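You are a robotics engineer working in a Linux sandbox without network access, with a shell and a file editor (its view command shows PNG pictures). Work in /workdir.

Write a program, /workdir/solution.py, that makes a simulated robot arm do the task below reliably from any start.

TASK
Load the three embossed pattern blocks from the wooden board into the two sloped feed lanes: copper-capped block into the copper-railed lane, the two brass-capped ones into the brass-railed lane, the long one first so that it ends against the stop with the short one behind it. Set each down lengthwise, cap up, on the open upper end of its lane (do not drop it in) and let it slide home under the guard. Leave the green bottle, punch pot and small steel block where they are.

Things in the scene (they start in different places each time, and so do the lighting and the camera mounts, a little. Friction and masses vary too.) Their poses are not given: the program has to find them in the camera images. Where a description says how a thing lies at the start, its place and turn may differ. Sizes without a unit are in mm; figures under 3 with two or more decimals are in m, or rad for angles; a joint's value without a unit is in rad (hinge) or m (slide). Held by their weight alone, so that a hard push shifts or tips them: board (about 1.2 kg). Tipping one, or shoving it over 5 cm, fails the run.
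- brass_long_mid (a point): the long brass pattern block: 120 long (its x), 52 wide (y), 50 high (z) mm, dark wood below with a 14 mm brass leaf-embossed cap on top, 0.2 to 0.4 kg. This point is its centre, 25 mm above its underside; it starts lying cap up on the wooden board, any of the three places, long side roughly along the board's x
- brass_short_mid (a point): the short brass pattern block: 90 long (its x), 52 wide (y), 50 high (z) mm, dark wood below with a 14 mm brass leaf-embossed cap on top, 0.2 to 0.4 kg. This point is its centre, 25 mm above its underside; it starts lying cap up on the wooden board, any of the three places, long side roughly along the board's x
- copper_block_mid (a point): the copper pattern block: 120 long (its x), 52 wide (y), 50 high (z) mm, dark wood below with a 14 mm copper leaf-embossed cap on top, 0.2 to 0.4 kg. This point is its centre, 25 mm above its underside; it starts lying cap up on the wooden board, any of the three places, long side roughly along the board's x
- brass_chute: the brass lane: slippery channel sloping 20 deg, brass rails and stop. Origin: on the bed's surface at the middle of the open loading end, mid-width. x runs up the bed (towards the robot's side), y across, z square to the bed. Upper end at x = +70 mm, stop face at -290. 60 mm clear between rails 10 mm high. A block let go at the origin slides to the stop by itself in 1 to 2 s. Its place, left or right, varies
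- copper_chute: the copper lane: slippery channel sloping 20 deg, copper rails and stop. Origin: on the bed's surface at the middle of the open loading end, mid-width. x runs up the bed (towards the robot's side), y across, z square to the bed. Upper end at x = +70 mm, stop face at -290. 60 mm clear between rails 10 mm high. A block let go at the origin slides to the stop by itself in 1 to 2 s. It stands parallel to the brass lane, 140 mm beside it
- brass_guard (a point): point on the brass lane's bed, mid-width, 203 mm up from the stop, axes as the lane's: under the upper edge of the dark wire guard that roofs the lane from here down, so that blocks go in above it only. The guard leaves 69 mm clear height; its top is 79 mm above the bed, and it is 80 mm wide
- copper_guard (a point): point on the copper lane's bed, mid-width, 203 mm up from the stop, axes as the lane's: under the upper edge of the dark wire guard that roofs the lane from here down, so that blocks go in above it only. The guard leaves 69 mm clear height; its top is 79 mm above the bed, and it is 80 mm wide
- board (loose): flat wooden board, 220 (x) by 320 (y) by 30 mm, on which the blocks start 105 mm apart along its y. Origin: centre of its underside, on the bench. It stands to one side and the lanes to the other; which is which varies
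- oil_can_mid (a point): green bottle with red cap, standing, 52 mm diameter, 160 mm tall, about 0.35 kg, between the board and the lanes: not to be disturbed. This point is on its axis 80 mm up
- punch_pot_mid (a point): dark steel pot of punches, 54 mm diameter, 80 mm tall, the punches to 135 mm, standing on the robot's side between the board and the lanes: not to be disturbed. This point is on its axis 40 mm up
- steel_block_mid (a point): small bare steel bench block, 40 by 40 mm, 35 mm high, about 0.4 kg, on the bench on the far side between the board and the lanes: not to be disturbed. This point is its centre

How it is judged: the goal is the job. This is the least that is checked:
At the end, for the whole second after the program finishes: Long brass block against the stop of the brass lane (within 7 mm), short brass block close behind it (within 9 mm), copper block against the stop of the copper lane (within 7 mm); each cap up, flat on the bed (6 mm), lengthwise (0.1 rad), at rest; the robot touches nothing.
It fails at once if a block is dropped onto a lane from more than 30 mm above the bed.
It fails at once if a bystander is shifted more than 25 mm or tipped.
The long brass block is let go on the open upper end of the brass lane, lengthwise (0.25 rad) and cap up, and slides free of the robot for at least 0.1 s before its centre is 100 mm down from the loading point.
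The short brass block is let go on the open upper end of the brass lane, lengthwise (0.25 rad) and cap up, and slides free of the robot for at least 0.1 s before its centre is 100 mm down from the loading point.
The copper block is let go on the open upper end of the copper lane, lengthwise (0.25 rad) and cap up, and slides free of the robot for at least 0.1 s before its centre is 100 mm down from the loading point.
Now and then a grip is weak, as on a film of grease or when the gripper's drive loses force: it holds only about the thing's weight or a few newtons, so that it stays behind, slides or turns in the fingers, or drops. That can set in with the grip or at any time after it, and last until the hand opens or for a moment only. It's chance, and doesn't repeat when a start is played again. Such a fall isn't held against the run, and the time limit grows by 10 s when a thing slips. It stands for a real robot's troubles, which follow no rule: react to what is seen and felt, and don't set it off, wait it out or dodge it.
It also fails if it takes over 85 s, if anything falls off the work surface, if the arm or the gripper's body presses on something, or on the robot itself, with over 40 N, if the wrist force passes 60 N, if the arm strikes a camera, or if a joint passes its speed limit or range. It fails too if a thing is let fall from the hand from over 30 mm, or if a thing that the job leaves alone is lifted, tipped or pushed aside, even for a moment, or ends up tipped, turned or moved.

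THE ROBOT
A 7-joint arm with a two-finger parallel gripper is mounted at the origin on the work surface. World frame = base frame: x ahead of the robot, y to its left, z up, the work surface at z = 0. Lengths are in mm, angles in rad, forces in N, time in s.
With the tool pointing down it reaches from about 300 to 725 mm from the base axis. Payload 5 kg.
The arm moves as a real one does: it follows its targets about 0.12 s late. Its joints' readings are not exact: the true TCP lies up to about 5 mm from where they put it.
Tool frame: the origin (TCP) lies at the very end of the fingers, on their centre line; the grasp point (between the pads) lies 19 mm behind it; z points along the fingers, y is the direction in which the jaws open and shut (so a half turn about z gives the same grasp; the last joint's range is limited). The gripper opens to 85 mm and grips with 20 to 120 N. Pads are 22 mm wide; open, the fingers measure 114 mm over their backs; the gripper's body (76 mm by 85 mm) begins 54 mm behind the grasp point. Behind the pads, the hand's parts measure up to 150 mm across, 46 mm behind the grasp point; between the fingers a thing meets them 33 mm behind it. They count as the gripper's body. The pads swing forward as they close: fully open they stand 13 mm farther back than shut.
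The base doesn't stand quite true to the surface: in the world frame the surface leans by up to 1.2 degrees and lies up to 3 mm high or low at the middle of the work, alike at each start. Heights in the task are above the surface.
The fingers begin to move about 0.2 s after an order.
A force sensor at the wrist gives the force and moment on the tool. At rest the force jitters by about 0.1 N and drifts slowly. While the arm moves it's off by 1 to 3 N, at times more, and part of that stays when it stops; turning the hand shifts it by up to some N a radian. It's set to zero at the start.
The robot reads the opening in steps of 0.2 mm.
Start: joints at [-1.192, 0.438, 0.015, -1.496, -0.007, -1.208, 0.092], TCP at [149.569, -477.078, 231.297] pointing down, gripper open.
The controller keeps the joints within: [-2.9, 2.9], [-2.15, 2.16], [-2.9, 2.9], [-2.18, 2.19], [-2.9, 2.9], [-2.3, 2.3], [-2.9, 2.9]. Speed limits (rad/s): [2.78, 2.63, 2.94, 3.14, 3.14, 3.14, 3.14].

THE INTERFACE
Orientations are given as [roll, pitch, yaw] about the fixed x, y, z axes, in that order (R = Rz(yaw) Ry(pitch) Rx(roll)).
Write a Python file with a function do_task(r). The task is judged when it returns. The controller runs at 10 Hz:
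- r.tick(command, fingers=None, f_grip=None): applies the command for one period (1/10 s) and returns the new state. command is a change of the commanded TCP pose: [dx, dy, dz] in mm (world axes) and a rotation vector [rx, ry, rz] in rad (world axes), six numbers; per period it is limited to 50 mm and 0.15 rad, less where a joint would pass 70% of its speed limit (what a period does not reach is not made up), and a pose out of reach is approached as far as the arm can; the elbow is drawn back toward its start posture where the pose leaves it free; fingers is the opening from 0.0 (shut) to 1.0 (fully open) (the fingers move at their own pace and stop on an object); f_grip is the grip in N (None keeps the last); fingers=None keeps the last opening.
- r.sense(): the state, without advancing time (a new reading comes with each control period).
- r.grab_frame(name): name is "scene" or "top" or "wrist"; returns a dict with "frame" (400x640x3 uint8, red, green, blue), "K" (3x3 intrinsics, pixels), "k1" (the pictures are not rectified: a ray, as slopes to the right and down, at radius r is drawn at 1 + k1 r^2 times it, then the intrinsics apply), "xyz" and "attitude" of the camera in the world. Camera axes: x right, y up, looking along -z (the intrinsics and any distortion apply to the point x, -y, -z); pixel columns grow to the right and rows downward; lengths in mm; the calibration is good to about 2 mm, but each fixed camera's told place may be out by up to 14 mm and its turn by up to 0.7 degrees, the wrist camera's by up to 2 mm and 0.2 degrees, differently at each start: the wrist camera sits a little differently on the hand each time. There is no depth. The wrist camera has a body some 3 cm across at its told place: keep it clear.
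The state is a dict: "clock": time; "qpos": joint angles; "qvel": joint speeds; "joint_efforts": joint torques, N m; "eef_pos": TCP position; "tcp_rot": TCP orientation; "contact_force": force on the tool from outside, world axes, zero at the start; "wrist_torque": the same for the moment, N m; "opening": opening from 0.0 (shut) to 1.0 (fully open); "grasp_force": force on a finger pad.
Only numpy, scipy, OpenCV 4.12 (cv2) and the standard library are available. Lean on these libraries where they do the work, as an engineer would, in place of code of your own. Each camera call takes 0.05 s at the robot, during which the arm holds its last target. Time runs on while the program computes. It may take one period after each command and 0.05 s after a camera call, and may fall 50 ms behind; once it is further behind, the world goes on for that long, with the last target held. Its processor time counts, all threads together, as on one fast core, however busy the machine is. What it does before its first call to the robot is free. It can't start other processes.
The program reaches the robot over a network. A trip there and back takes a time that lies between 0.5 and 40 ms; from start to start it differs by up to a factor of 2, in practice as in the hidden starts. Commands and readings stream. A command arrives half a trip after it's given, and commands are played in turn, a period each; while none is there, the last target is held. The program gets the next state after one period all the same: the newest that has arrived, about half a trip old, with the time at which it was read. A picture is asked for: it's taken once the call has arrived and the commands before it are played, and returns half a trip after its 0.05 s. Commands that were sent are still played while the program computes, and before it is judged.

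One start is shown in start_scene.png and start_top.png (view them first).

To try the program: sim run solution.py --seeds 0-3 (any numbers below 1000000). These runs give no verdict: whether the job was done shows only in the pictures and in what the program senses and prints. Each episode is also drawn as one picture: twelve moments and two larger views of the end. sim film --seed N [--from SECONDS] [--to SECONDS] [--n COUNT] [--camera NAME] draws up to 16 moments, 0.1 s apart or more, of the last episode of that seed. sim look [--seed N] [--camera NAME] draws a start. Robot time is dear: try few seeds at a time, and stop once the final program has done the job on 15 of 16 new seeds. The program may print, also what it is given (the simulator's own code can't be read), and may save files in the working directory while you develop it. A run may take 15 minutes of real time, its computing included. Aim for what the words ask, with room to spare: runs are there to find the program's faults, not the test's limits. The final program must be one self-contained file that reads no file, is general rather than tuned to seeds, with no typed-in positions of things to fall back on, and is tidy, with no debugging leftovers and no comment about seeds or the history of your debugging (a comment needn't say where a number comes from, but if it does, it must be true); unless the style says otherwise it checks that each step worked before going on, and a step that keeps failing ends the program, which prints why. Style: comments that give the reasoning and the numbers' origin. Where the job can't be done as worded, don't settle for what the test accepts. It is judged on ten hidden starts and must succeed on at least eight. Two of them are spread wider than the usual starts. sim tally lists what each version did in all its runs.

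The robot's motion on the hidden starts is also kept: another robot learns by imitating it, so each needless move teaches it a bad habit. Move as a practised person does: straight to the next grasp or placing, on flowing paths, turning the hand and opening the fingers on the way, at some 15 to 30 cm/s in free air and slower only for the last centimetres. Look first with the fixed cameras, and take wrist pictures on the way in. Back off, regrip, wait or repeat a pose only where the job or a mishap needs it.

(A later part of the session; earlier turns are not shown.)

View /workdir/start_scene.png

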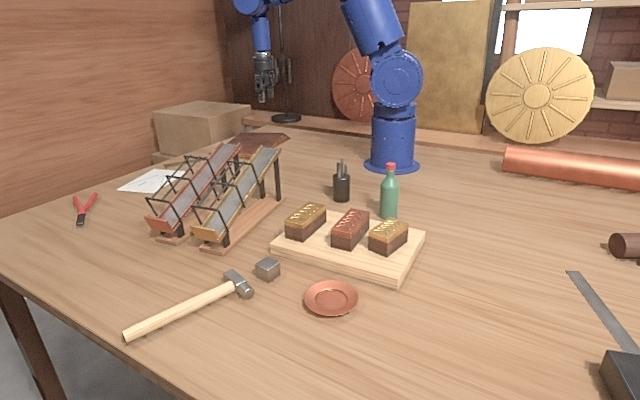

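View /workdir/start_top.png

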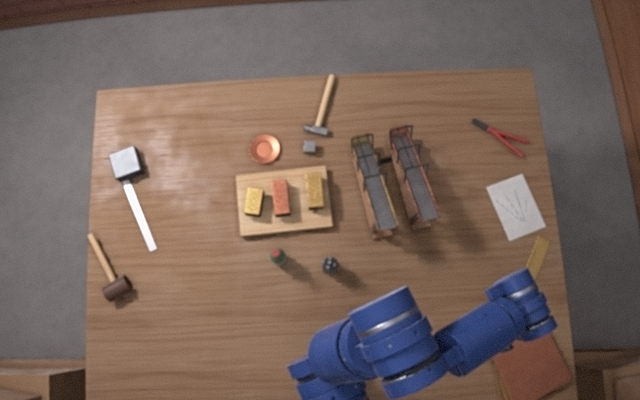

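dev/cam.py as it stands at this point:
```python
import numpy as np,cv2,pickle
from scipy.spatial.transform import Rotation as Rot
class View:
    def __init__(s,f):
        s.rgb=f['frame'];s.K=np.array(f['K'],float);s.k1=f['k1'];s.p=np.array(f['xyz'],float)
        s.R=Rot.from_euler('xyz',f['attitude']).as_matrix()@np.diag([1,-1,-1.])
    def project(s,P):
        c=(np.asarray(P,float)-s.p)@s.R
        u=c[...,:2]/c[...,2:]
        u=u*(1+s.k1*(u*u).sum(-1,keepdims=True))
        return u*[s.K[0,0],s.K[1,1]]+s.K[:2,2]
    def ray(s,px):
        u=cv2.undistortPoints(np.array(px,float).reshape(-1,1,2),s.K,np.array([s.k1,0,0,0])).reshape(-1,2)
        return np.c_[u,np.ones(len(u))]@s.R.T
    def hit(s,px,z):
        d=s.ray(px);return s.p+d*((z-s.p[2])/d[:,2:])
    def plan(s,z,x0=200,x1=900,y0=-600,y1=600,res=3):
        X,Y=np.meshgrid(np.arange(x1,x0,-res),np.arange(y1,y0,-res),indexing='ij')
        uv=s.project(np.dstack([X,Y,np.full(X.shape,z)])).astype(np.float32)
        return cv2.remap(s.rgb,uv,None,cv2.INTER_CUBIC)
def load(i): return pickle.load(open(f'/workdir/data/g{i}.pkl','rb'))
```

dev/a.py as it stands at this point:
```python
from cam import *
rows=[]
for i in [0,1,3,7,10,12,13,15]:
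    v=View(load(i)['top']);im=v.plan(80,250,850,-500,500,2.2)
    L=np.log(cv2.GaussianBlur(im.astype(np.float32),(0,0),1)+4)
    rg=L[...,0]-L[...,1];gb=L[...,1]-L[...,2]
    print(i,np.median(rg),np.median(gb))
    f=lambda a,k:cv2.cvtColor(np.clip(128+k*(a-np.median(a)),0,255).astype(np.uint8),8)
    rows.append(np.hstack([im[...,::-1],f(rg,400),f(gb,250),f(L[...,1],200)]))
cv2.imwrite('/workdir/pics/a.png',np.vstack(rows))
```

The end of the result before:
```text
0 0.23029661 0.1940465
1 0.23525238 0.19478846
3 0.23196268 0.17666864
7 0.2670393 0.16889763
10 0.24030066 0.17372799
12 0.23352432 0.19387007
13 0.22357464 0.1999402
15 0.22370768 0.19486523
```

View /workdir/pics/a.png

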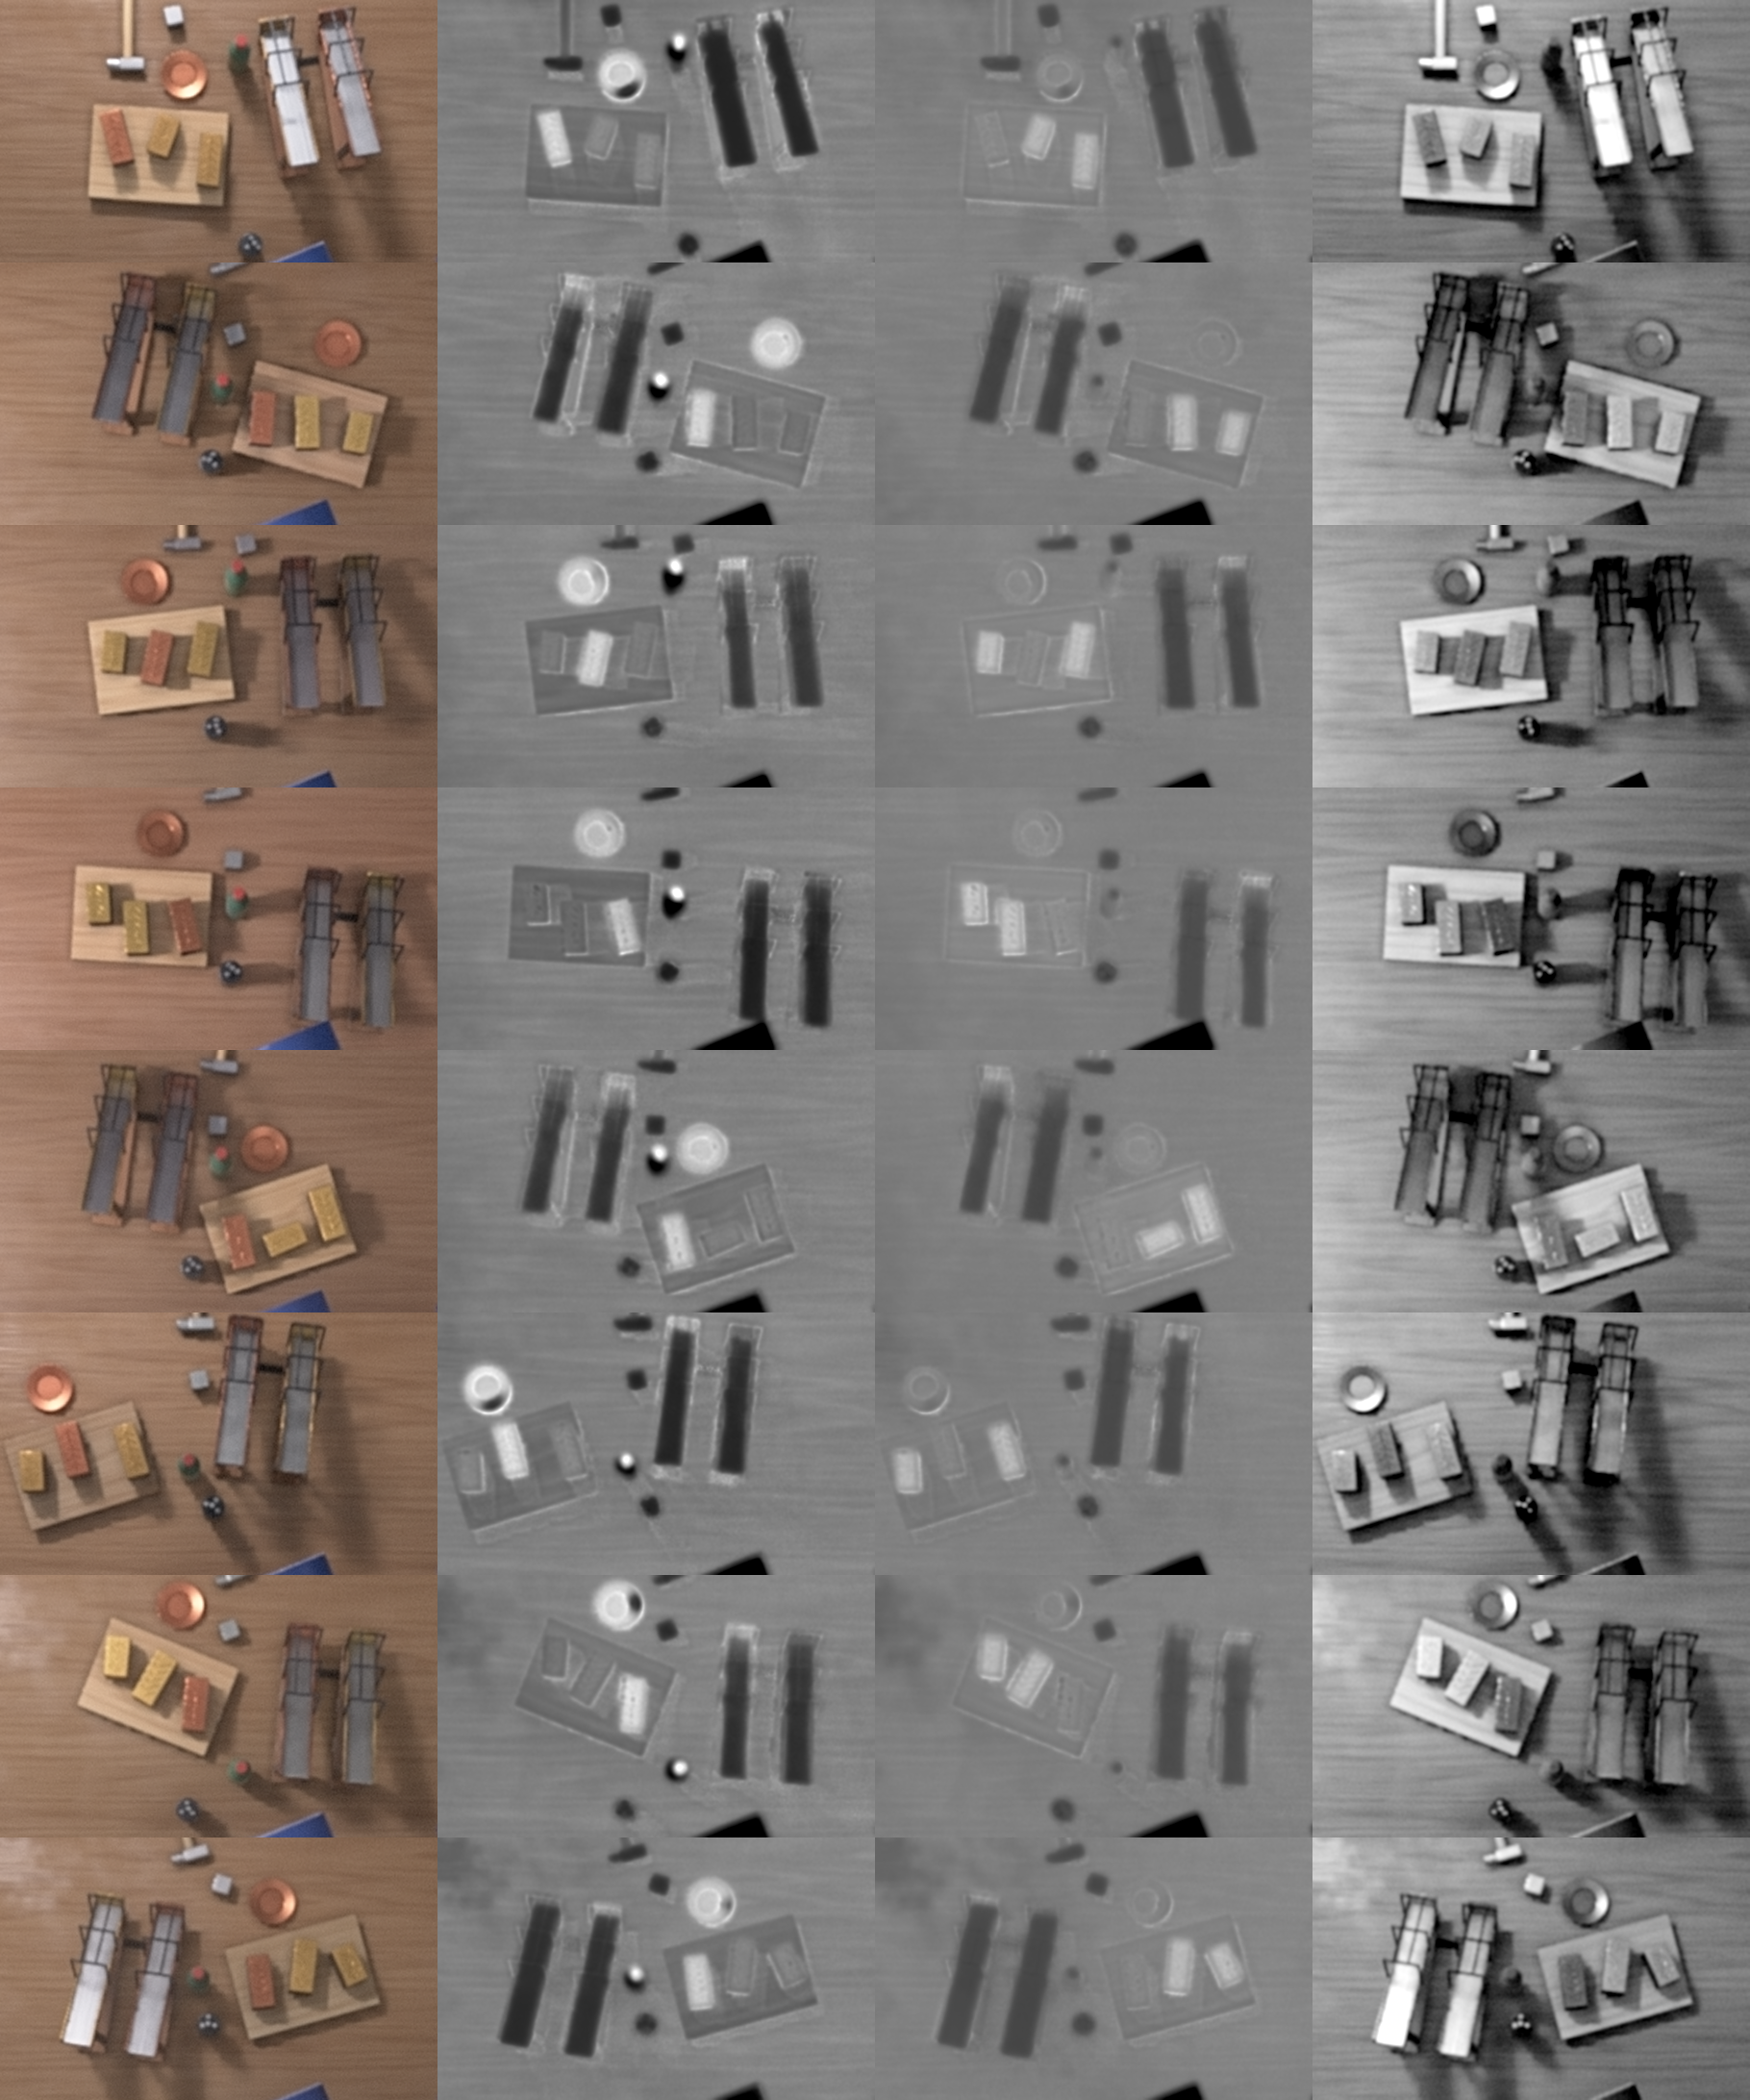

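```bash
cd /workdir; cat > dev/coarse.py <<'E'
def chroma(im,s=1):
    L=np.log(cv2.GaussianBlur(im.astype(np.float32),(0,0),s)+4)
    rg=L[...,0]-L[...,1];gb=L[...,1]-L[...,2]
    return rg-np.median(rg),gb-np.median(gb)
def rects(v,mask,z,amin=60):
    out=[]
    for c in cv2.findContours(mask.astype(np.uint8),cv2.RETR_EXTERNAL,cv2.CHAIN_APPROX_NONE)[0]:
        if cv2.contourArea(c)<amin: continue
        P=v.hit(c[:,0],z)[:,:2].astype(np.float32)
        (x,y),(a,b),t=cv2.minAreaRect(P)
        if a<b:a,b,t=b,a,t+90
        if 250<x<900 and abs(y)<600: out.append((x,y,a,b,np.radians((t+90)%180-90)))
    return out
def coarse(v):
    rg,gb=chroma(v.rgb[:],0.8)
    P=v.project([[850,500,0],[300,-500,0]]).astype(int)
    sl=np.s_[P[0,1]:P[1,1],P[0,0]:P[1,0]]
    rg-=np.median(rg[sl]);gb-=np.median(gb[sl])
    cu=[q for q in rects(v,rg>.1,80) if 90<q[2]<145 and 35<q[3]<70]
    br=[q for q in rects(v,gb>.15,80) if 70<q[2]<145 and 38<q[3]<70]
    ln=[q for q in rects(v,rg+gb<-.25,130) if 250<q[2]<400 and 40<q[3]<90]
    return cu,br,ln
E
cat > dev/a.py <<'E'
from cam import *
exec(open('/workdir/dev/coarse.py').read())
for i in range(18):
    d=load(i);v=View(d['top'])
    print(i)
    for q in coarse(v): print('   ',np.round(q,2).tolist())
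v=View(load(4)['scene']);cv2.imwrite('/workdir/pics/a.png',cv2.resize(v.rgb[150:400,270:520,::-1],None,fx=5,fy=5,interpolation=cv2.INTER_CUBIC))
E
python3 dev/a.py | sed -E 's/(\.[0-9]{2})[0-9]+/\1/g'
```

View /workdir/pics/a.png

```text
0
    [[533.64, 232.94, 124.37, 49.87, 0.27]]
    [[487.53, 21.91, 103.55, 41.07, -0.13], [533.84, 124.14, 91.59, 52.34, -0.37]]
    [[617.35, -157.16, 316.43, 67.83, 0.21], [638.27, -290.02, 316.64, 58.89, 0.26]]
1
    [[494.15, -97.68, 124.42, 59.85, -0.1]]
    [[457.5, -318.11, 88.34, 39.73, -0.19], [481.41, -203.7, 114.35, 41.0, 0.02]]
    [[584.78, 75.9, 265.45, 57.43, -0.22], [608.7, 214.96, 265.7, 55.42, -0.25]]
2
    [[653.15, -214.67, 119.81, 53.84, -0.6]]
    [[603.09, -305.89, 98.22, 56.46, 0.89], [697.47, -130.05, 124.48, 53.57, -0.49]]
    [[563.23, 152.08, 295.51, 61.51, -0.19], [575.85, 294.14, 280.46, 50.04, -0.23]]
3
    [[545.49, 141.61, 118.97, 60.63, -0.22]]
    [[557.33, 237.56, 91.23, 55.43, -0.09], [565.32, 37.7, 120.68, 61.83, -0.16]]
    [[570.0, -183.3, 285.67, 52.79, 0.07], [573.93, -322.69, 289.75, 54.6, 0.1]]
4
    [[473.18, -121.01, 123.46, 50.87, 0.04]]
    [[446.92, -35.31, 95.0, 53.12, 0.03], [464.41, -247.95, 125.34, 52.55, 0.17]]
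    [[581.31, 196.99, 273.72, 56.77, -0.19], [601.6, 333.66, 272.7, 49.72, -0.25]]
5
    [[541.82, 373.7, 117.51, 51.46, 0.01]]
    [[522.3, 271.65, 129.32, 62.05, 0.15], [578.73, 175.39, 98.25, 54.29, 0.71]]
    [[437.68, -364.67, 297.77, 48.96, -0.0]]
6
    [[541.23, -234.4, 117.17, 47.73, -0.37]]
    [[530.43, -327.1, 112.94, 44.24, -0.1], [570.09, -131.47, 81.58, 43.27, -0.0]]
    [[543.99, 234.61, 258.53, 57.12, -0.1], [553.15, 371.66, 273.69, 52.34, -0.11]]
7
    [[530.37, 75.98, 121.66, 42.84, 0.21]]
    [[531.21, 191.28, 126.08, 66.82, 0.09], [584.47, 271.37, 97.43, 58.01, 0.07]]
    [[449.77, -354.42, 298.27, 55.22, -0.03]]
8
    [[514.89, 379.76, 127.33, 56.11, 0.54]]
    [[545.86, 163.18, 96.32, 50.71, 0.21], [537.21, 283.51, 124.11, 56.98, 0.11]]
    [[616.88, -255.58, 300.93, 55.16, 0.14], [605.99, -115.34, 299.71, 53.97, 0.14]]
9
    [[613.04, -206.03, 124.8, 47.86, -0.29]]
    [[528.78, -372.63, 89.36, 41.43, -0.21], [600.66, -305.29, 121.94, 40.94, -0.29]]
    [[531.22, 188.92, 299.79, 58.53, 0.05], [543.53, 53.05, 297.95, 62.3, 0.09]]
10
    [[411.35, -47.31, 121.88, 51.8, 0.23]]
    [[418.19, -157.72, 92.38, 61.03, -1.21], [475.0, -249.45, 130.67, 61.99, 0.18]]
    [[582.4, 107.63, 261.48, 55.67, -0.18], [597.73, 246.71, 255.02, 49.99, -0.21]]
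11
    [[461.76, -260.82, 124.34, 56.75, -0.23]]
    [[456.52, -387.18, 86.8, 41.86, -0.43], [533.27, -196.98, 118.19, 40.72, -0.24]]
    [[548.57, 154.05, 303.43, 61.13, -0.2], [574.23, 289.78, 307.33, 56.64, -0.25]]
12
    [[535.2, 331.78, 129.75, 58.96, 0.27]]
    [[535.98, 203.65, 105.73, 39.48, 0.29]]
    [[622.91, -174.11, 294.91, 55.15, -0.07], [640.42, -43.24, 298.9, 58.54, -0.14]]
13
    [[556.06, 54.1, 126.51, 64.06, -0.02]]
    [[608.75, 143.28, 121.41, 55.21, -0.52], [656.83, 228.01, 95.01, 54.97, -0.03]]
    [[518.6, -313.41, 297.68, 56.92, -0.04], [531.42, -174.58, 297.74, 55.38, -0.05]]
14
    [[529.94, 333.91, 116.92, 53.68, -0.11]]
    [[494.27, 426.63, 93.13, 58.18, 0.21], [526.49, 212.22, 125.47, 57.47, 0.11]]
    [[552.76, -121.66, 312.92, 59.27, 0.19], [570.53, -258.89, 310.15, 60.15, 0.19]]
15
    [[518.94, -97.84, 121.14, 52.52, 0.14]]
    [[557.77, -302.0, 87.31, 41.29, 0.44], [558.59, -198.65, 108.24, 48.49, -0.09]]
    [[501.55, 139.52, 316.31, 64.25, -0.22], [525.44, 278.19, 319.43, 62.92, -0.24]]
16
    [[620.73, 132.01, 126.46, 59.15, -0.35]]
    [[627.01, 245.95, 126.84, 63.44, 0.0]]
    [[472.26, -333.31, 293.64, 55.63, 0.0], [484.54, -189.51, 300.31, 53.75, -0.01]]
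17
    [[485.13, -179.01, 113.01, 45.17, -0.16]]
    [[416.03, -401.92, 81.09, 40.44, -0.34], [460.87, -298.15, 112.49, 42.36, 0.09]]
    [[579.23, 234.5, 253.16, 48.05, -0.11], [586.55, 375.4, 263.17, 50.37, -0.14]]
```

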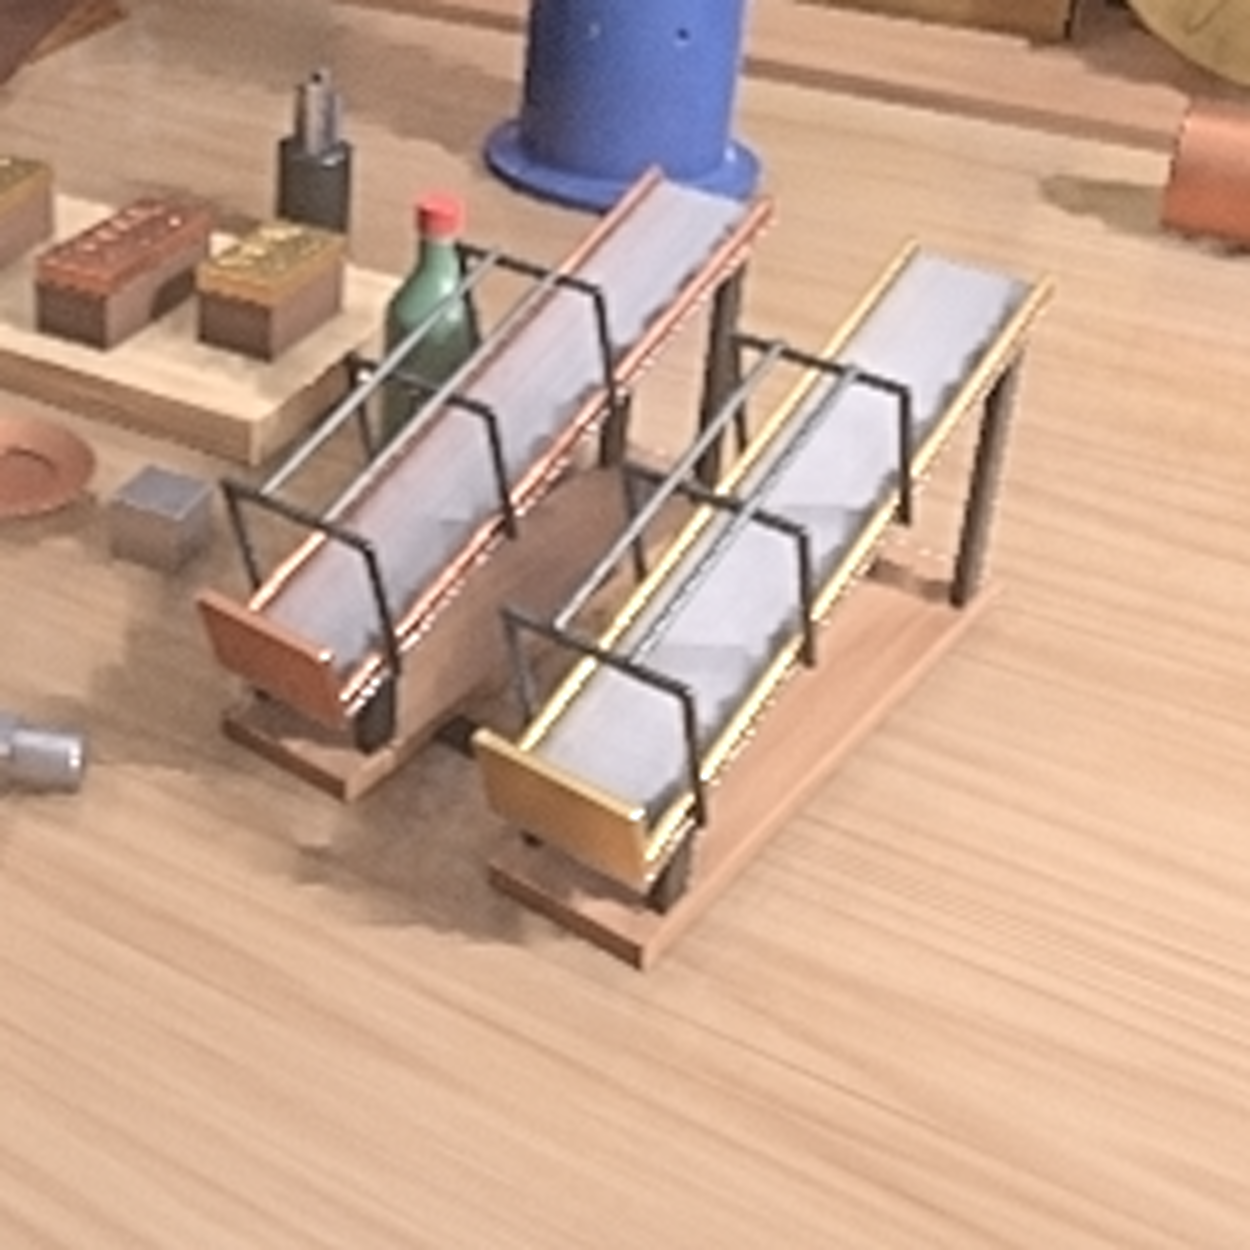

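```bash
cd /workdir; cat > dev/survey_body.py <<'E'
def do_task(r):
    pics=[];log=[]
    top=r.grab_frame('top');sc=r.grab_frame('scene')
    cu,br,ln=coarse(View(top))
    s=r.sense();st={'p':np.array(s['eef_pos']),'R':Rot.from_euler('xyz',s['tcp_rot'])}
    def snap(tag): pics.append((tag,r.grab_frame('wrist'),r.sense()))
    def tick(c,f=None,g=None):
        s=r.tick(c,f,g);log.append((st['p'].copy(),s));return s
    def go(p,R,tag,f=None,mv=False,v=200):
        p=np.array(p,float);p0,R0=st['p'],st['R'];rv=(R*R0.inv()).as_rotvec()
        n=int(max(np.linalg.norm(p-p0)/v*15,np.linalg.norm(rv)*15,4))
        for i in range(1,n+1):
            u=i/n;u=u*u*(3-2*u)
            q=p0+(p-p0)*u;Q=Rot.from_rotvec(rv*u)*R0
            c=np.r_[q-st['p'],(Q*st['R'].inv()).as_rotvec()];st['p'],st['R']=q,Q
            tick(c,f)
            if mv and i%4==0 and i<n: snap(tag+'_mv')
        for i in range(4): tick(np.zeros(6))
        snap(tag)
    def rot(yaw,t=0): return Rot.from_euler('z',yaw)*Rot.from_euler('y',t)*Rot.from_euler('x',np.pi)
    yaw=(ln[0][4]+ln[1][4])/2;d=np.array([np.cos(yaw),np.sin(yaw),0])
    O=[np.array([l[0],l[1],0])-90*d for l in ln]
    T=np.radians(20);n=d*np.sin(T)+np.array([0,0,np.cos(T)])
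    go((O[0]+O[1])/2+d*60+[0,0,330],rot(yaw),'mid',mv=True)
    go(O[0]+[0,0,170]+n*110,rot(yaw,T),'l0')
    go(O[1]+[0,0,170]+n*110,rot(yaw,T),'l1')
    b=max(br,key=lambda q:q[2])
    go([b[0],b[1],290],rot(b[4]),'b290',mv=True)
    go([b[0],b[1],180],rot(b[4]),'b180')
    go([b[0],b[1],120],rot(b[4]),'b120')
    i=0
    while os.path.exists(f'/workdir/data/s{i}.pkl'): i+=1
    pickle.dump(dict(top=top,scene=sc,pics=pics,log=log,O=O,yaw=yaw,cu=cu,br=br),open(f'/workdir/data/s{i}.pkl','wb'))
E
(echo import os; cat dev/cam.py dev/coarse.py dev/survey_body.py) > dev/survey.py; sim run dev/survey.py --seeds 3-4
cat > dev/a.py <<'E'
from cam import *
for k in range(2):
    d=pickle.load(open(f'/workdir/data/s{k}.pkl','rb'))
    ims=[]
    for t,f,s in d['pics']:
        im=f['frame'][...,::-1].copy();cv2.putText(im,t,(5,20),0,.7,(0,255,0),2);ims.append(im)
    while len(ims)%3: ims.append(ims[0]*0)
    cv2.imwrite(f'/workdir/pics/s{k}.png',np.vstack([np.hstack(ims[i:i+3]) for i in range(0,len(ims),3)]))
E
python3 dev/a.py
```

View /workdir/pics/s0.png

```text
seed 3: ran (14.37 s)
  peaks (forces smoothed over 0.04 s; joint_speed as a share of its limit): {'wrist_N': 1.67, 'joint_speed': 0.43}
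seed 4: ran (19.93 s)
  peaks (forces smoothed over 0.04 s; joint_speed as a share of its limit): {'wrist_N': 1.49, 'joint_speed': 0.73}
seed 3 drawn, picture: /workdir/pics/film_20_3.png
seed 4 drawn, picture: /workdir/pics/film_20_4.png
2 run
```

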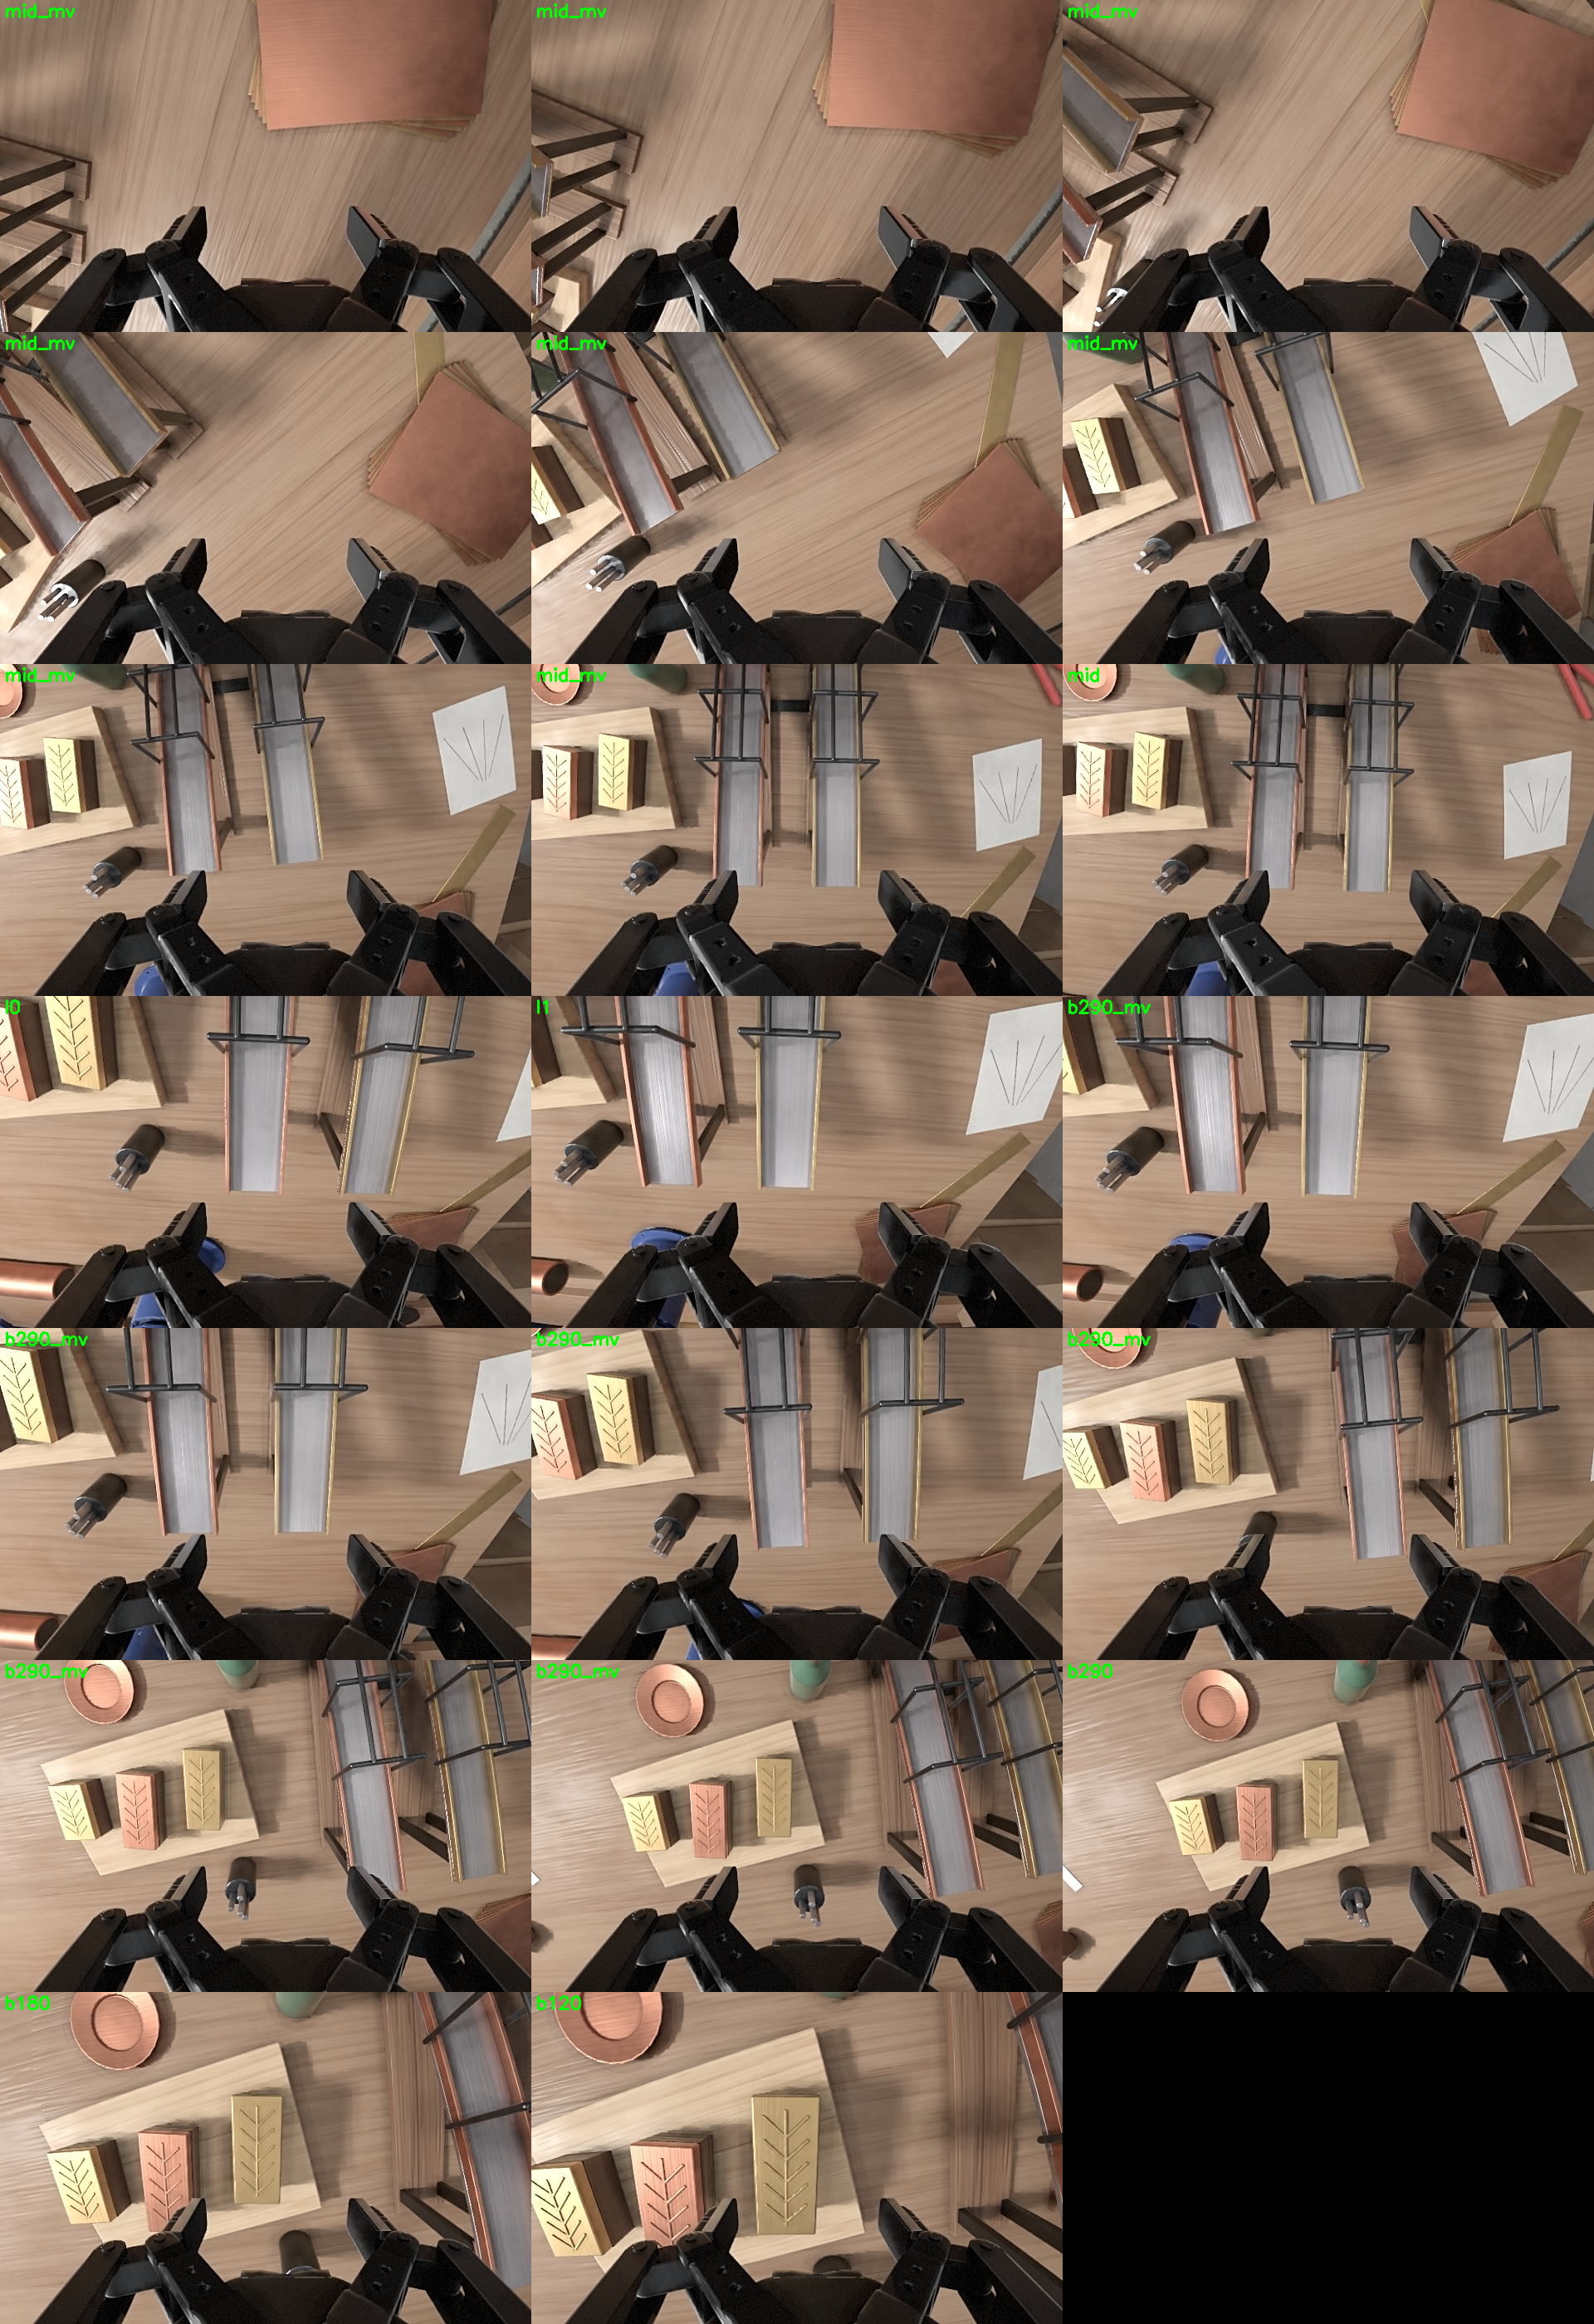

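View /workdir/pics/s1.png

View /workdir/pics/film_20_4.png

```text
read_image /workdir/pics/s1.png failed: ret.returncode=1, ret.stderr=b'convert: the picture is 1920x4400 pixels; each side may be at most 4096\n'
```

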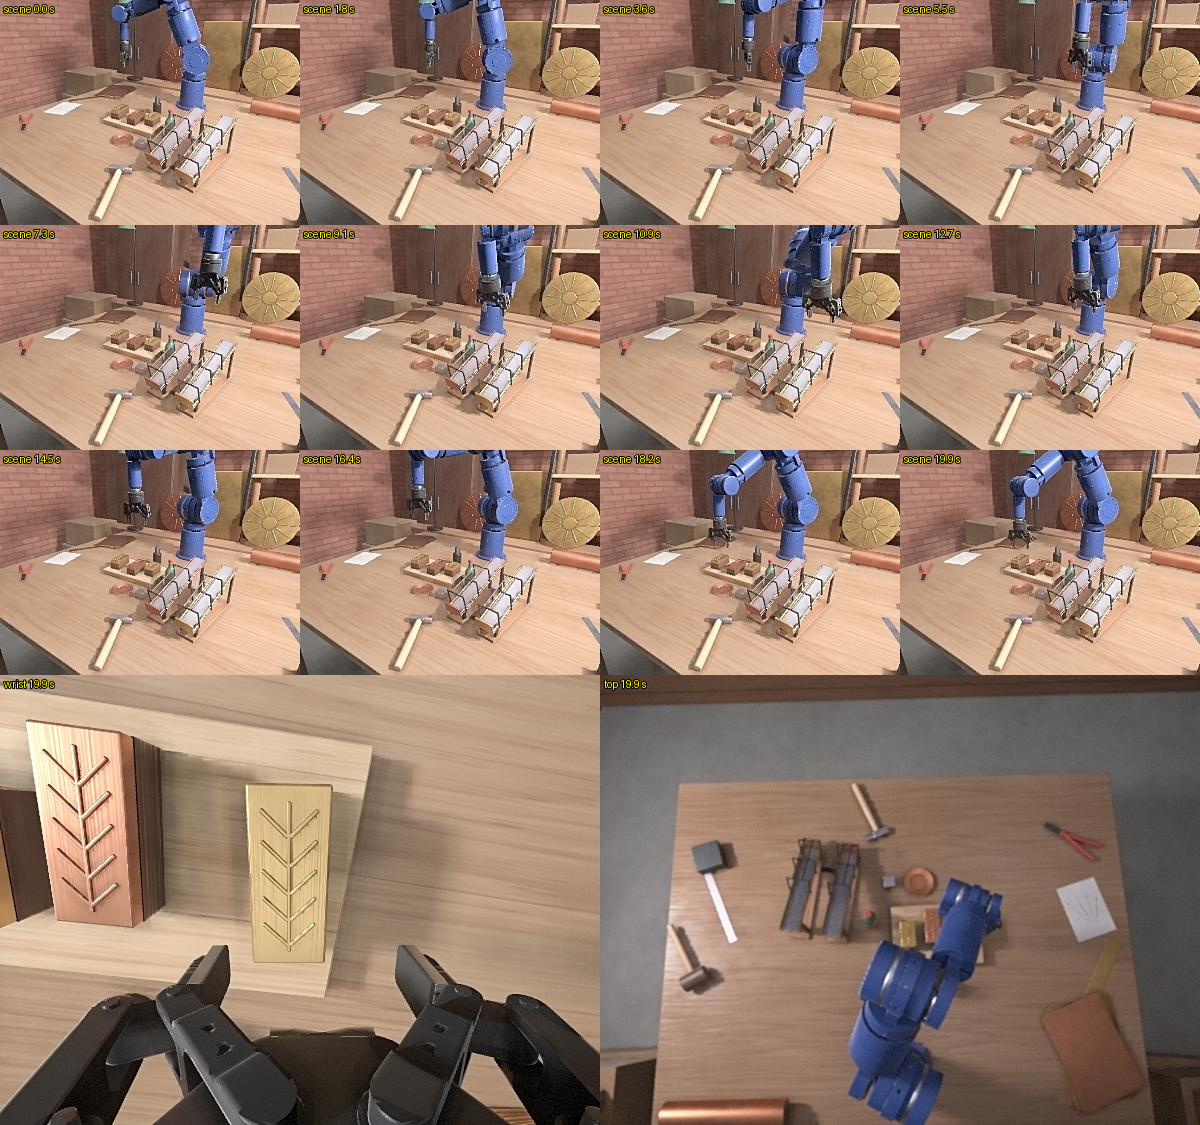

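```bash
cd /workdir; cat > dev/a.py <<'E'
from cam import *
np.set_printoptions(precision=2,suppress=True,linewidth=200)
d=pickle.load(open(f'/workdir/data/s1.pkl','rb'))
print(d['O'],d['yaw'])
for p,s in d['log'][::3]: print(round(s['clock'],2),p,s['eef_pos']-p,s['qpos'],s['contact_force'],round(abs(s['qvel']).max(),2))
from scipy.optimize import least_squares
L=[s for k in (0,1) for p,s in pickle.load(open(f'/workdir/data/s{k}.pkl','rb'))['log']]
Q=np.array([s['qpos'] for s in L]);P=np.array([s['eef_pos'] for s in L]);RR=Rot.from_euler('xyz',[s['tcp_rot'] for s in L])
import itertools
best=[]
for sg in itertools.product([1,-1],repeat=7):
    R=Rot.identity(len(Q));Rs=[]
    for j in range(7):
        R=R*Rot.from_euler('zy'[j%2],sg[j]*Q[:,j]);Rs.append(R)
    E=R.inv()*RR;e=(E*E[0].inv()).magnitude().max()
    best.append((e,sg,E[0].as_euler('xyz'),Rs))
best.sort(key=lambda b:b[0]);print([b[:3] for b in best[:3]])
Rs=best[0][3]
A=np.concatenate([np.tile([[0],[0],[1.]],(len(Q),1,1))]+[Rs[j].as_matrix()[:,:,[0,2]] for j in (1,3,5)],2).reshape(-1,7)
x,*_=np.linalg.lstsq(A,P.ravel());print(x,abs(A@x-P.ravel()).max())
E
python3 dev/a.py
```

```text
[array([493.54, 216.91,   0.  ]), array([513.83, 353.58,   0.  ])] -0.22316377802190662
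0.24 [ 149.81 -476.19  230.85] [-0.3  -0.54 -0.07] [-1.19  0.44  0.02 -1.5  -0.01 -1.21  0.09] [-0.07  0.07 -0.01] 0.0
0.54 [ 154.14 -468.32  231.89] [-3.11 -6.91  0.65] [-1.19  0.43  0.02 -1.5  -0.01 -1.21  0.09] [-0.44 -0.28 -0.42] 0.08
0.93 [ 163.24 -451.82  234.08] [-4.11 -8.79 -0.92] [-1.16  0.41  0.02 -1.54 -0.01 -1.2   0.1 ] [ 0.5   0.57 -0.75] 0.14
1.31 [ 176.59 -427.6   237.29] [ -6.25 -12.46  -0.67] [-1.12  0.37  0.01 -1.58 -0.   -1.19  0.11] [-0.05  0.09 -0.32] 0.15
1.69 [ 193.67 -396.61  241.4 ] [ -4.82 -10.66   0.31] [-1.05  0.31  0.01 -1.65 -0.   -1.18  0.13] [-0.37 -0.54  0.14] 0.1
1.99 [ 213.99 -359.75  246.28] [-10.92 -17.59  -2.29] [-0.98  0.27  0.01 -1.7  -0.   -1.17  0.16] [ 0.26 -0.18  0.86] 0.3
2.37 [ 237.03 -317.95  251.82] [-12.39 -20.52  -3.  ] [-0.9   0.21  0.02 -1.76 -0.   -1.17  0.2 ] [ 0.86 -1.07 -0.84] 0.33
2.74 [ 262.28 -272.14  257.89] [ -9.83 -22.48  -2.35] [-0.79  0.16  0.04 -1.81 -0.   -1.17  0.27] [-0.3  -0.52  0.28] 0.28
3.12 [ 289.23 -223.26  264.37] [ -6.37 -16.98  -1.41] [-0.66  0.1   0.07 -1.85 -0.01 -1.18  0.35] [0.51 0.71 0.62] 0.18
3.42 [ 317.36 -172.21  271.13] [-12.44 -25.67  -3.24] [-0.56  0.07  0.11 -1.87 -0.01 -1.2   0.43] [ 3.34 -1.28 -0.85] 0.41
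3.81 [ 346.18 -119.92  278.06] [-16.76 -26.44  -5.17] [-0.44  0.06  0.15 -1.87 -0.01 -1.22  0.53] [ 0.45 -1.56  0.12] 0.4
4.19 [375.17 -67.33 285.03] [-15.17 -25.79  -1.63] [-0.32  0.06  0.2  -1.83 -0.01 -1.25  0.62] [ 0.1  -3.18 -0.49] 0.29
4.57 [403.82 -15.36 291.92] [-10.09 -17.91  -0.57] [-0.2   0.09  0.25 -1.77 -0.03 -1.28  0.71] [ 0.86  1.3  -0.92] 0.18
4.87 [431.62  35.07 298.61] [-12.8  -25.08  -1.71] [-0.11  0.14  0.28 -1.7  -0.04 -1.31  0.77] [2.38 1.5  2.34] 0.33
5.24 [458.06  83.04 304.96] [-12.01 -24.79  -1.18] [-0.02  0.2   0.31 -1.6  -0.07 -1.35  0.82] [ 2.83 -0.5  -1.35] 0.37
5.62 [482.63 127.61 310.87] [-11.69 -22.13  -2.02] [ 0.06  0.27  0.34 -1.49 -0.1  -1.39  0.86] [ 0.78 -1.35 -0.21] 0.33
6.01 [504.81 167.86 316.2 ] [ -6.97 -12.96  -1.89] [ 0.13  0.36  0.37 -1.35 -0.13 -1.45  0.88] [ 1.41 -1.13 -0.42] 0.16
6.31 [524.11 202.87 320.84] [ -8.39 -18.03  -0.09] [ 0.18  0.42  0.39 -1.24 -0.16 -1.5   0.89] [ 0.88 -1.27 -0.67] 0.42
6.69 [540.01 231.71 324.67] [ -6.91 -15.84   0.74] [ 0.23  0.49  0.41 -1.12 -0.19 -1.56  0.9 ] [ 1.38 -1.21 -0.11] 0.42
7.07 [552.   253.46 327.55] [ -5.48 -11.26  -0.4 ] [ 0.27  0.56  0.43 -1.   -0.23 -1.62  0.9 ] [ 0.7  -1.9   0.09] 0.31
7.44 [559.56 267.18 329.37] [-1.99 -3.95 -0.49] [ 0.31  0.62  0.44 -0.9  -0.25 -1.67  0.89] [ 1.24 -0.33 -0.5 ] 0.11
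7.74 [562.2  271.96 330.  ] [-0.8  -0.06  0.74] [ 0.33  0.64  0.44 -0.85 -0.26 -1.69  0.88] [ 1.99 -0.98  0.31] 0.11
8.04 [562.2  271.96 330.  ] [ 0.64 -0.71  0.9 ] [ 0.34  0.65  0.42 -0.84 -0.26 -1.7   0.87] [ 1.7  -0.83  0.13] 0.1
8.43 [553.91 255.53 315.32] [ 4.04 15.95 12.99] [ 0.34  0.65  0.41 -0.83 -0.23 -1.71  0.86] [-0.19  0.69  0.32] 0.22
8.72 [532.6  213.28 277.56] [ 9.02 15.66 17.25] [ 0.23  0.74  0.44 -0.77 -0.14 -1.84  0.78] [ 2.14  0.29 -0.22] 0.49
9.03 [530.23 208.58 273.37] [ 1.03 -2.64 -2.18] [ 0.16  0.81  0.46 -0.74 -0.1  -1.92  0.75] [ 1.63 -0.48 -0.38] 0.04
9.41 [530.8  212.41 273.37] [-0.48 -4.63 -1.  ] [ 0.16  0.81  0.46 -0.73 -0.1  -1.92  0.74] [ 1.96 -0.5  -0.27] 0.03
9.71 [537.37 256.69 273.37] [ -2.94 -25.12   8.08] [ 0.2   0.83  0.49 -0.65 -0.11 -1.96  0.78] [ 1.79 -1.19  2.19] 0.55
10.01 [546.14 315.73 273.37] [ -0.7  -31.99   8.93] [ 0.31  0.96  0.65 -0.35 -0.29 -2.12  0.86] [ 1.79 -1.52  2.54] 1.28
10.31 [550.52 345.25 273.37] [ -9.41 -20.57  -1.56] [ 0.24  1.01  1.23 -0.34 -0.74 -2.21  0.97] [ 2.14 -1.07 -0.58] 1.91
10.61 [550.52 345.25 273.37] [ -8.01 -16.27  -2.01] [ 0.17  1.03  1.46 -0.42 -0.88 -2.23  1.04] [ 1.74 -1.3  -0.45] 0.13
10.99 [550.   341.69 273.47] [ -5.92 -16.9   -6.51] [ 0.16  1.03  1.45 -0.45 -0.87 -2.22  1.05] [2.34 0.44 0.24] 0.35
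11.37 [547.43 324.01 273.96] [ -3.71 -18.13 -12.11] [ 0.11  0.98  1.29 -0.58 -0.69 -2.14  1.06] [ 1.22 -1.51 -0.03] 0.35
11.67 [543.01 293.56 274.82] [ -3.76  -6.36 -13.19] [ 0.06  0.91  1.15 -0.71 -0.54 -2.04  1.03] [ 2.94 -0.11 -0.71] 0.53
12.04 [537.06 252.57 275.97] [ -3.28   1.26 -11.79] [ 0.01  0.82  1.01 -0.86 -0.41 -1.93  0.95] [ 1.82 -1.39 -0.41] 0.5
12.43 [529.91 203.3  277.35] [-1.39  4.47 -9.42] [-0.05  0.72  0.88 -1.   -0.31 -1.83  0.83] [ 1.64  0.04 -0.17] 0.39
12.81 [521.89 148.03 278.9 ] [-2.14 -3.87 -7.79] [-0.11  0.62  0.75 -1.14 -0.24 -1.73  0.67] [ 2.52 -1.49  0.37] 0.32
13.11 [513.32  88.99 280.55] [-0.74  8.64 -9.56] [-0.16  0.55  0.66 -1.23 -0.21 -1.67  0.53] [ 2.41  0.37 -1.25] 0.55
13.49 [504.53  28.44 282.25] [ 0.09 10.97 -9.49] [-0.22  0.49  0.57 -1.31 -0.18 -1.6   0.35] [ 1.6  -0.24  0.08] 0.56
13.87 [495.85 -31.35 283.93] [ 0.52  7.97 -8.44] [-0.28  0.44  0.48 -1.36 -0.17 -1.54  0.18] [ 2.43  0.14 -1.37] 0.51
14.24 [487.61 -88.13 285.52] [-1.85 -2.49 -7.86] [-0.35  0.41  0.4  -1.4  -0.16 -1.49 -0.  ] [ 1.98 -1.38  0.14] 0.35
14.54 [ 480.13 -139.65  286.96] [-0.09  4.03 -8.37] [-0.41  0.4   0.35 -1.4  -0.15 -1.45 -0.15] [ 1.33 -0.96  1.11] 0.49
14.93 [ 473.74 -183.65  288.2 ] [-3.25  2.09 -9.55] [-0.47  0.4   0.3  -1.4  -0.14 -1.42 -0.29] [ 2.6   0.05 -0.99] 0.41
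15.31 [ 468.77 -217.87  289.16] [-2.7  -5.17 -4.99] [-0.52  0.41  0.26 -1.38 -0.13 -1.4  -0.4 ] [ 3.45 -0.05 -0.38] 0.28
15.69 [ 465.55 -240.05  289.78] [ -4.97 -16.71  -6.97] [-0.57  0.43  0.23 -1.35 -0.12 -1.39 -0.49] [ 1.4  -0.78  0.37] 0.12
15.99 [ 464.41 -247.95  290.  ] [ -4.7  -19.73  -6.34] [-0.58  0.43  0.22 -1.33 -0.11 -1.39 -0.53] [ 1.79 -1.09 -0.3 ] 0.08
16.29 [ 464.41 -247.95  290.  ] [ -6.46 -24.14  -6.46] [-0.57  0.44  0.2  -1.33 -0.1  -1.39 -0.54] [ 1.66 -0.9  -0.11] 0.05
16.67 [ 464.41 -247.95  272.81] [ -2.06 -22.88   9.47] [-0.56  0.44  0.19 -1.33 -0.1  -1.38 -0.54] [ 2.84 -1.08  0.86] 0.19
16.97 [ 464.41 -247.95  214.8 ] [ -2.71 -23.08  23.31] [-0.54  0.47  0.16 -1.41 -0.09 -1.26 -0.54] [ 2.11 -0.5   0.82] 0.51
17.27 [ 464.41 -247.95  180.  ] [ -4.02 -22.37   4.18] [-0.52  0.53  0.13 -1.49 -0.09 -1.13 -0.54] [ 2.2  -1.31 -0.07] 0.27
17.57 [ 464.41 -247.95  180.  ] [ -4.43 -21.89  -6.19] [-0.51  0.54  0.12 -1.5  -0.08 -1.11 -0.55] [ 2.23 -0.37  0.11] 0.03
17.94 [ 464.41 -247.95  150.  ] [ -2.12 -22.94  19.48] [-0.51  0.55  0.11 -1.51 -0.08 -1.09 -0.55] [ 2.8  -0.09  1.22] 0.29
18.24 [ 464.41 -247.95  120.  ] [ -6.2  -21.24  -2.96] [-0.5   0.62  0.09 -1.56 -0.08 -0.97 -0.55] [ 2.83 -1.63 -2.06] 0.18
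18.54 [ 464.41 -247.95  120.  ] [ -5.86 -21.15  -7.72] [-0.49  0.63  0.08 -1.57 -0.08 -0.96 -0.55] [ 2.22 -0.29  0.23] 0.03
[(np.float64(1.016474990943467e-15), (1, 1, 1, -1, 1, -1, 1), array([0.  , 0.  , 3.14])), (np.float64(0.7416651793245388), (1, -1, 1, 1, 1, 1, 1), array([ 0.  , -0.  ,  3.14])), (np.float64(1.1416182027783284), (1, 1, 1, 1, 1, 1, 1), array([ 0.09,  0.87, -3.1 ]))]
[310.69  77.9  515.01  29.97 326.35  60.35 375.27] 62.84586566776596
```

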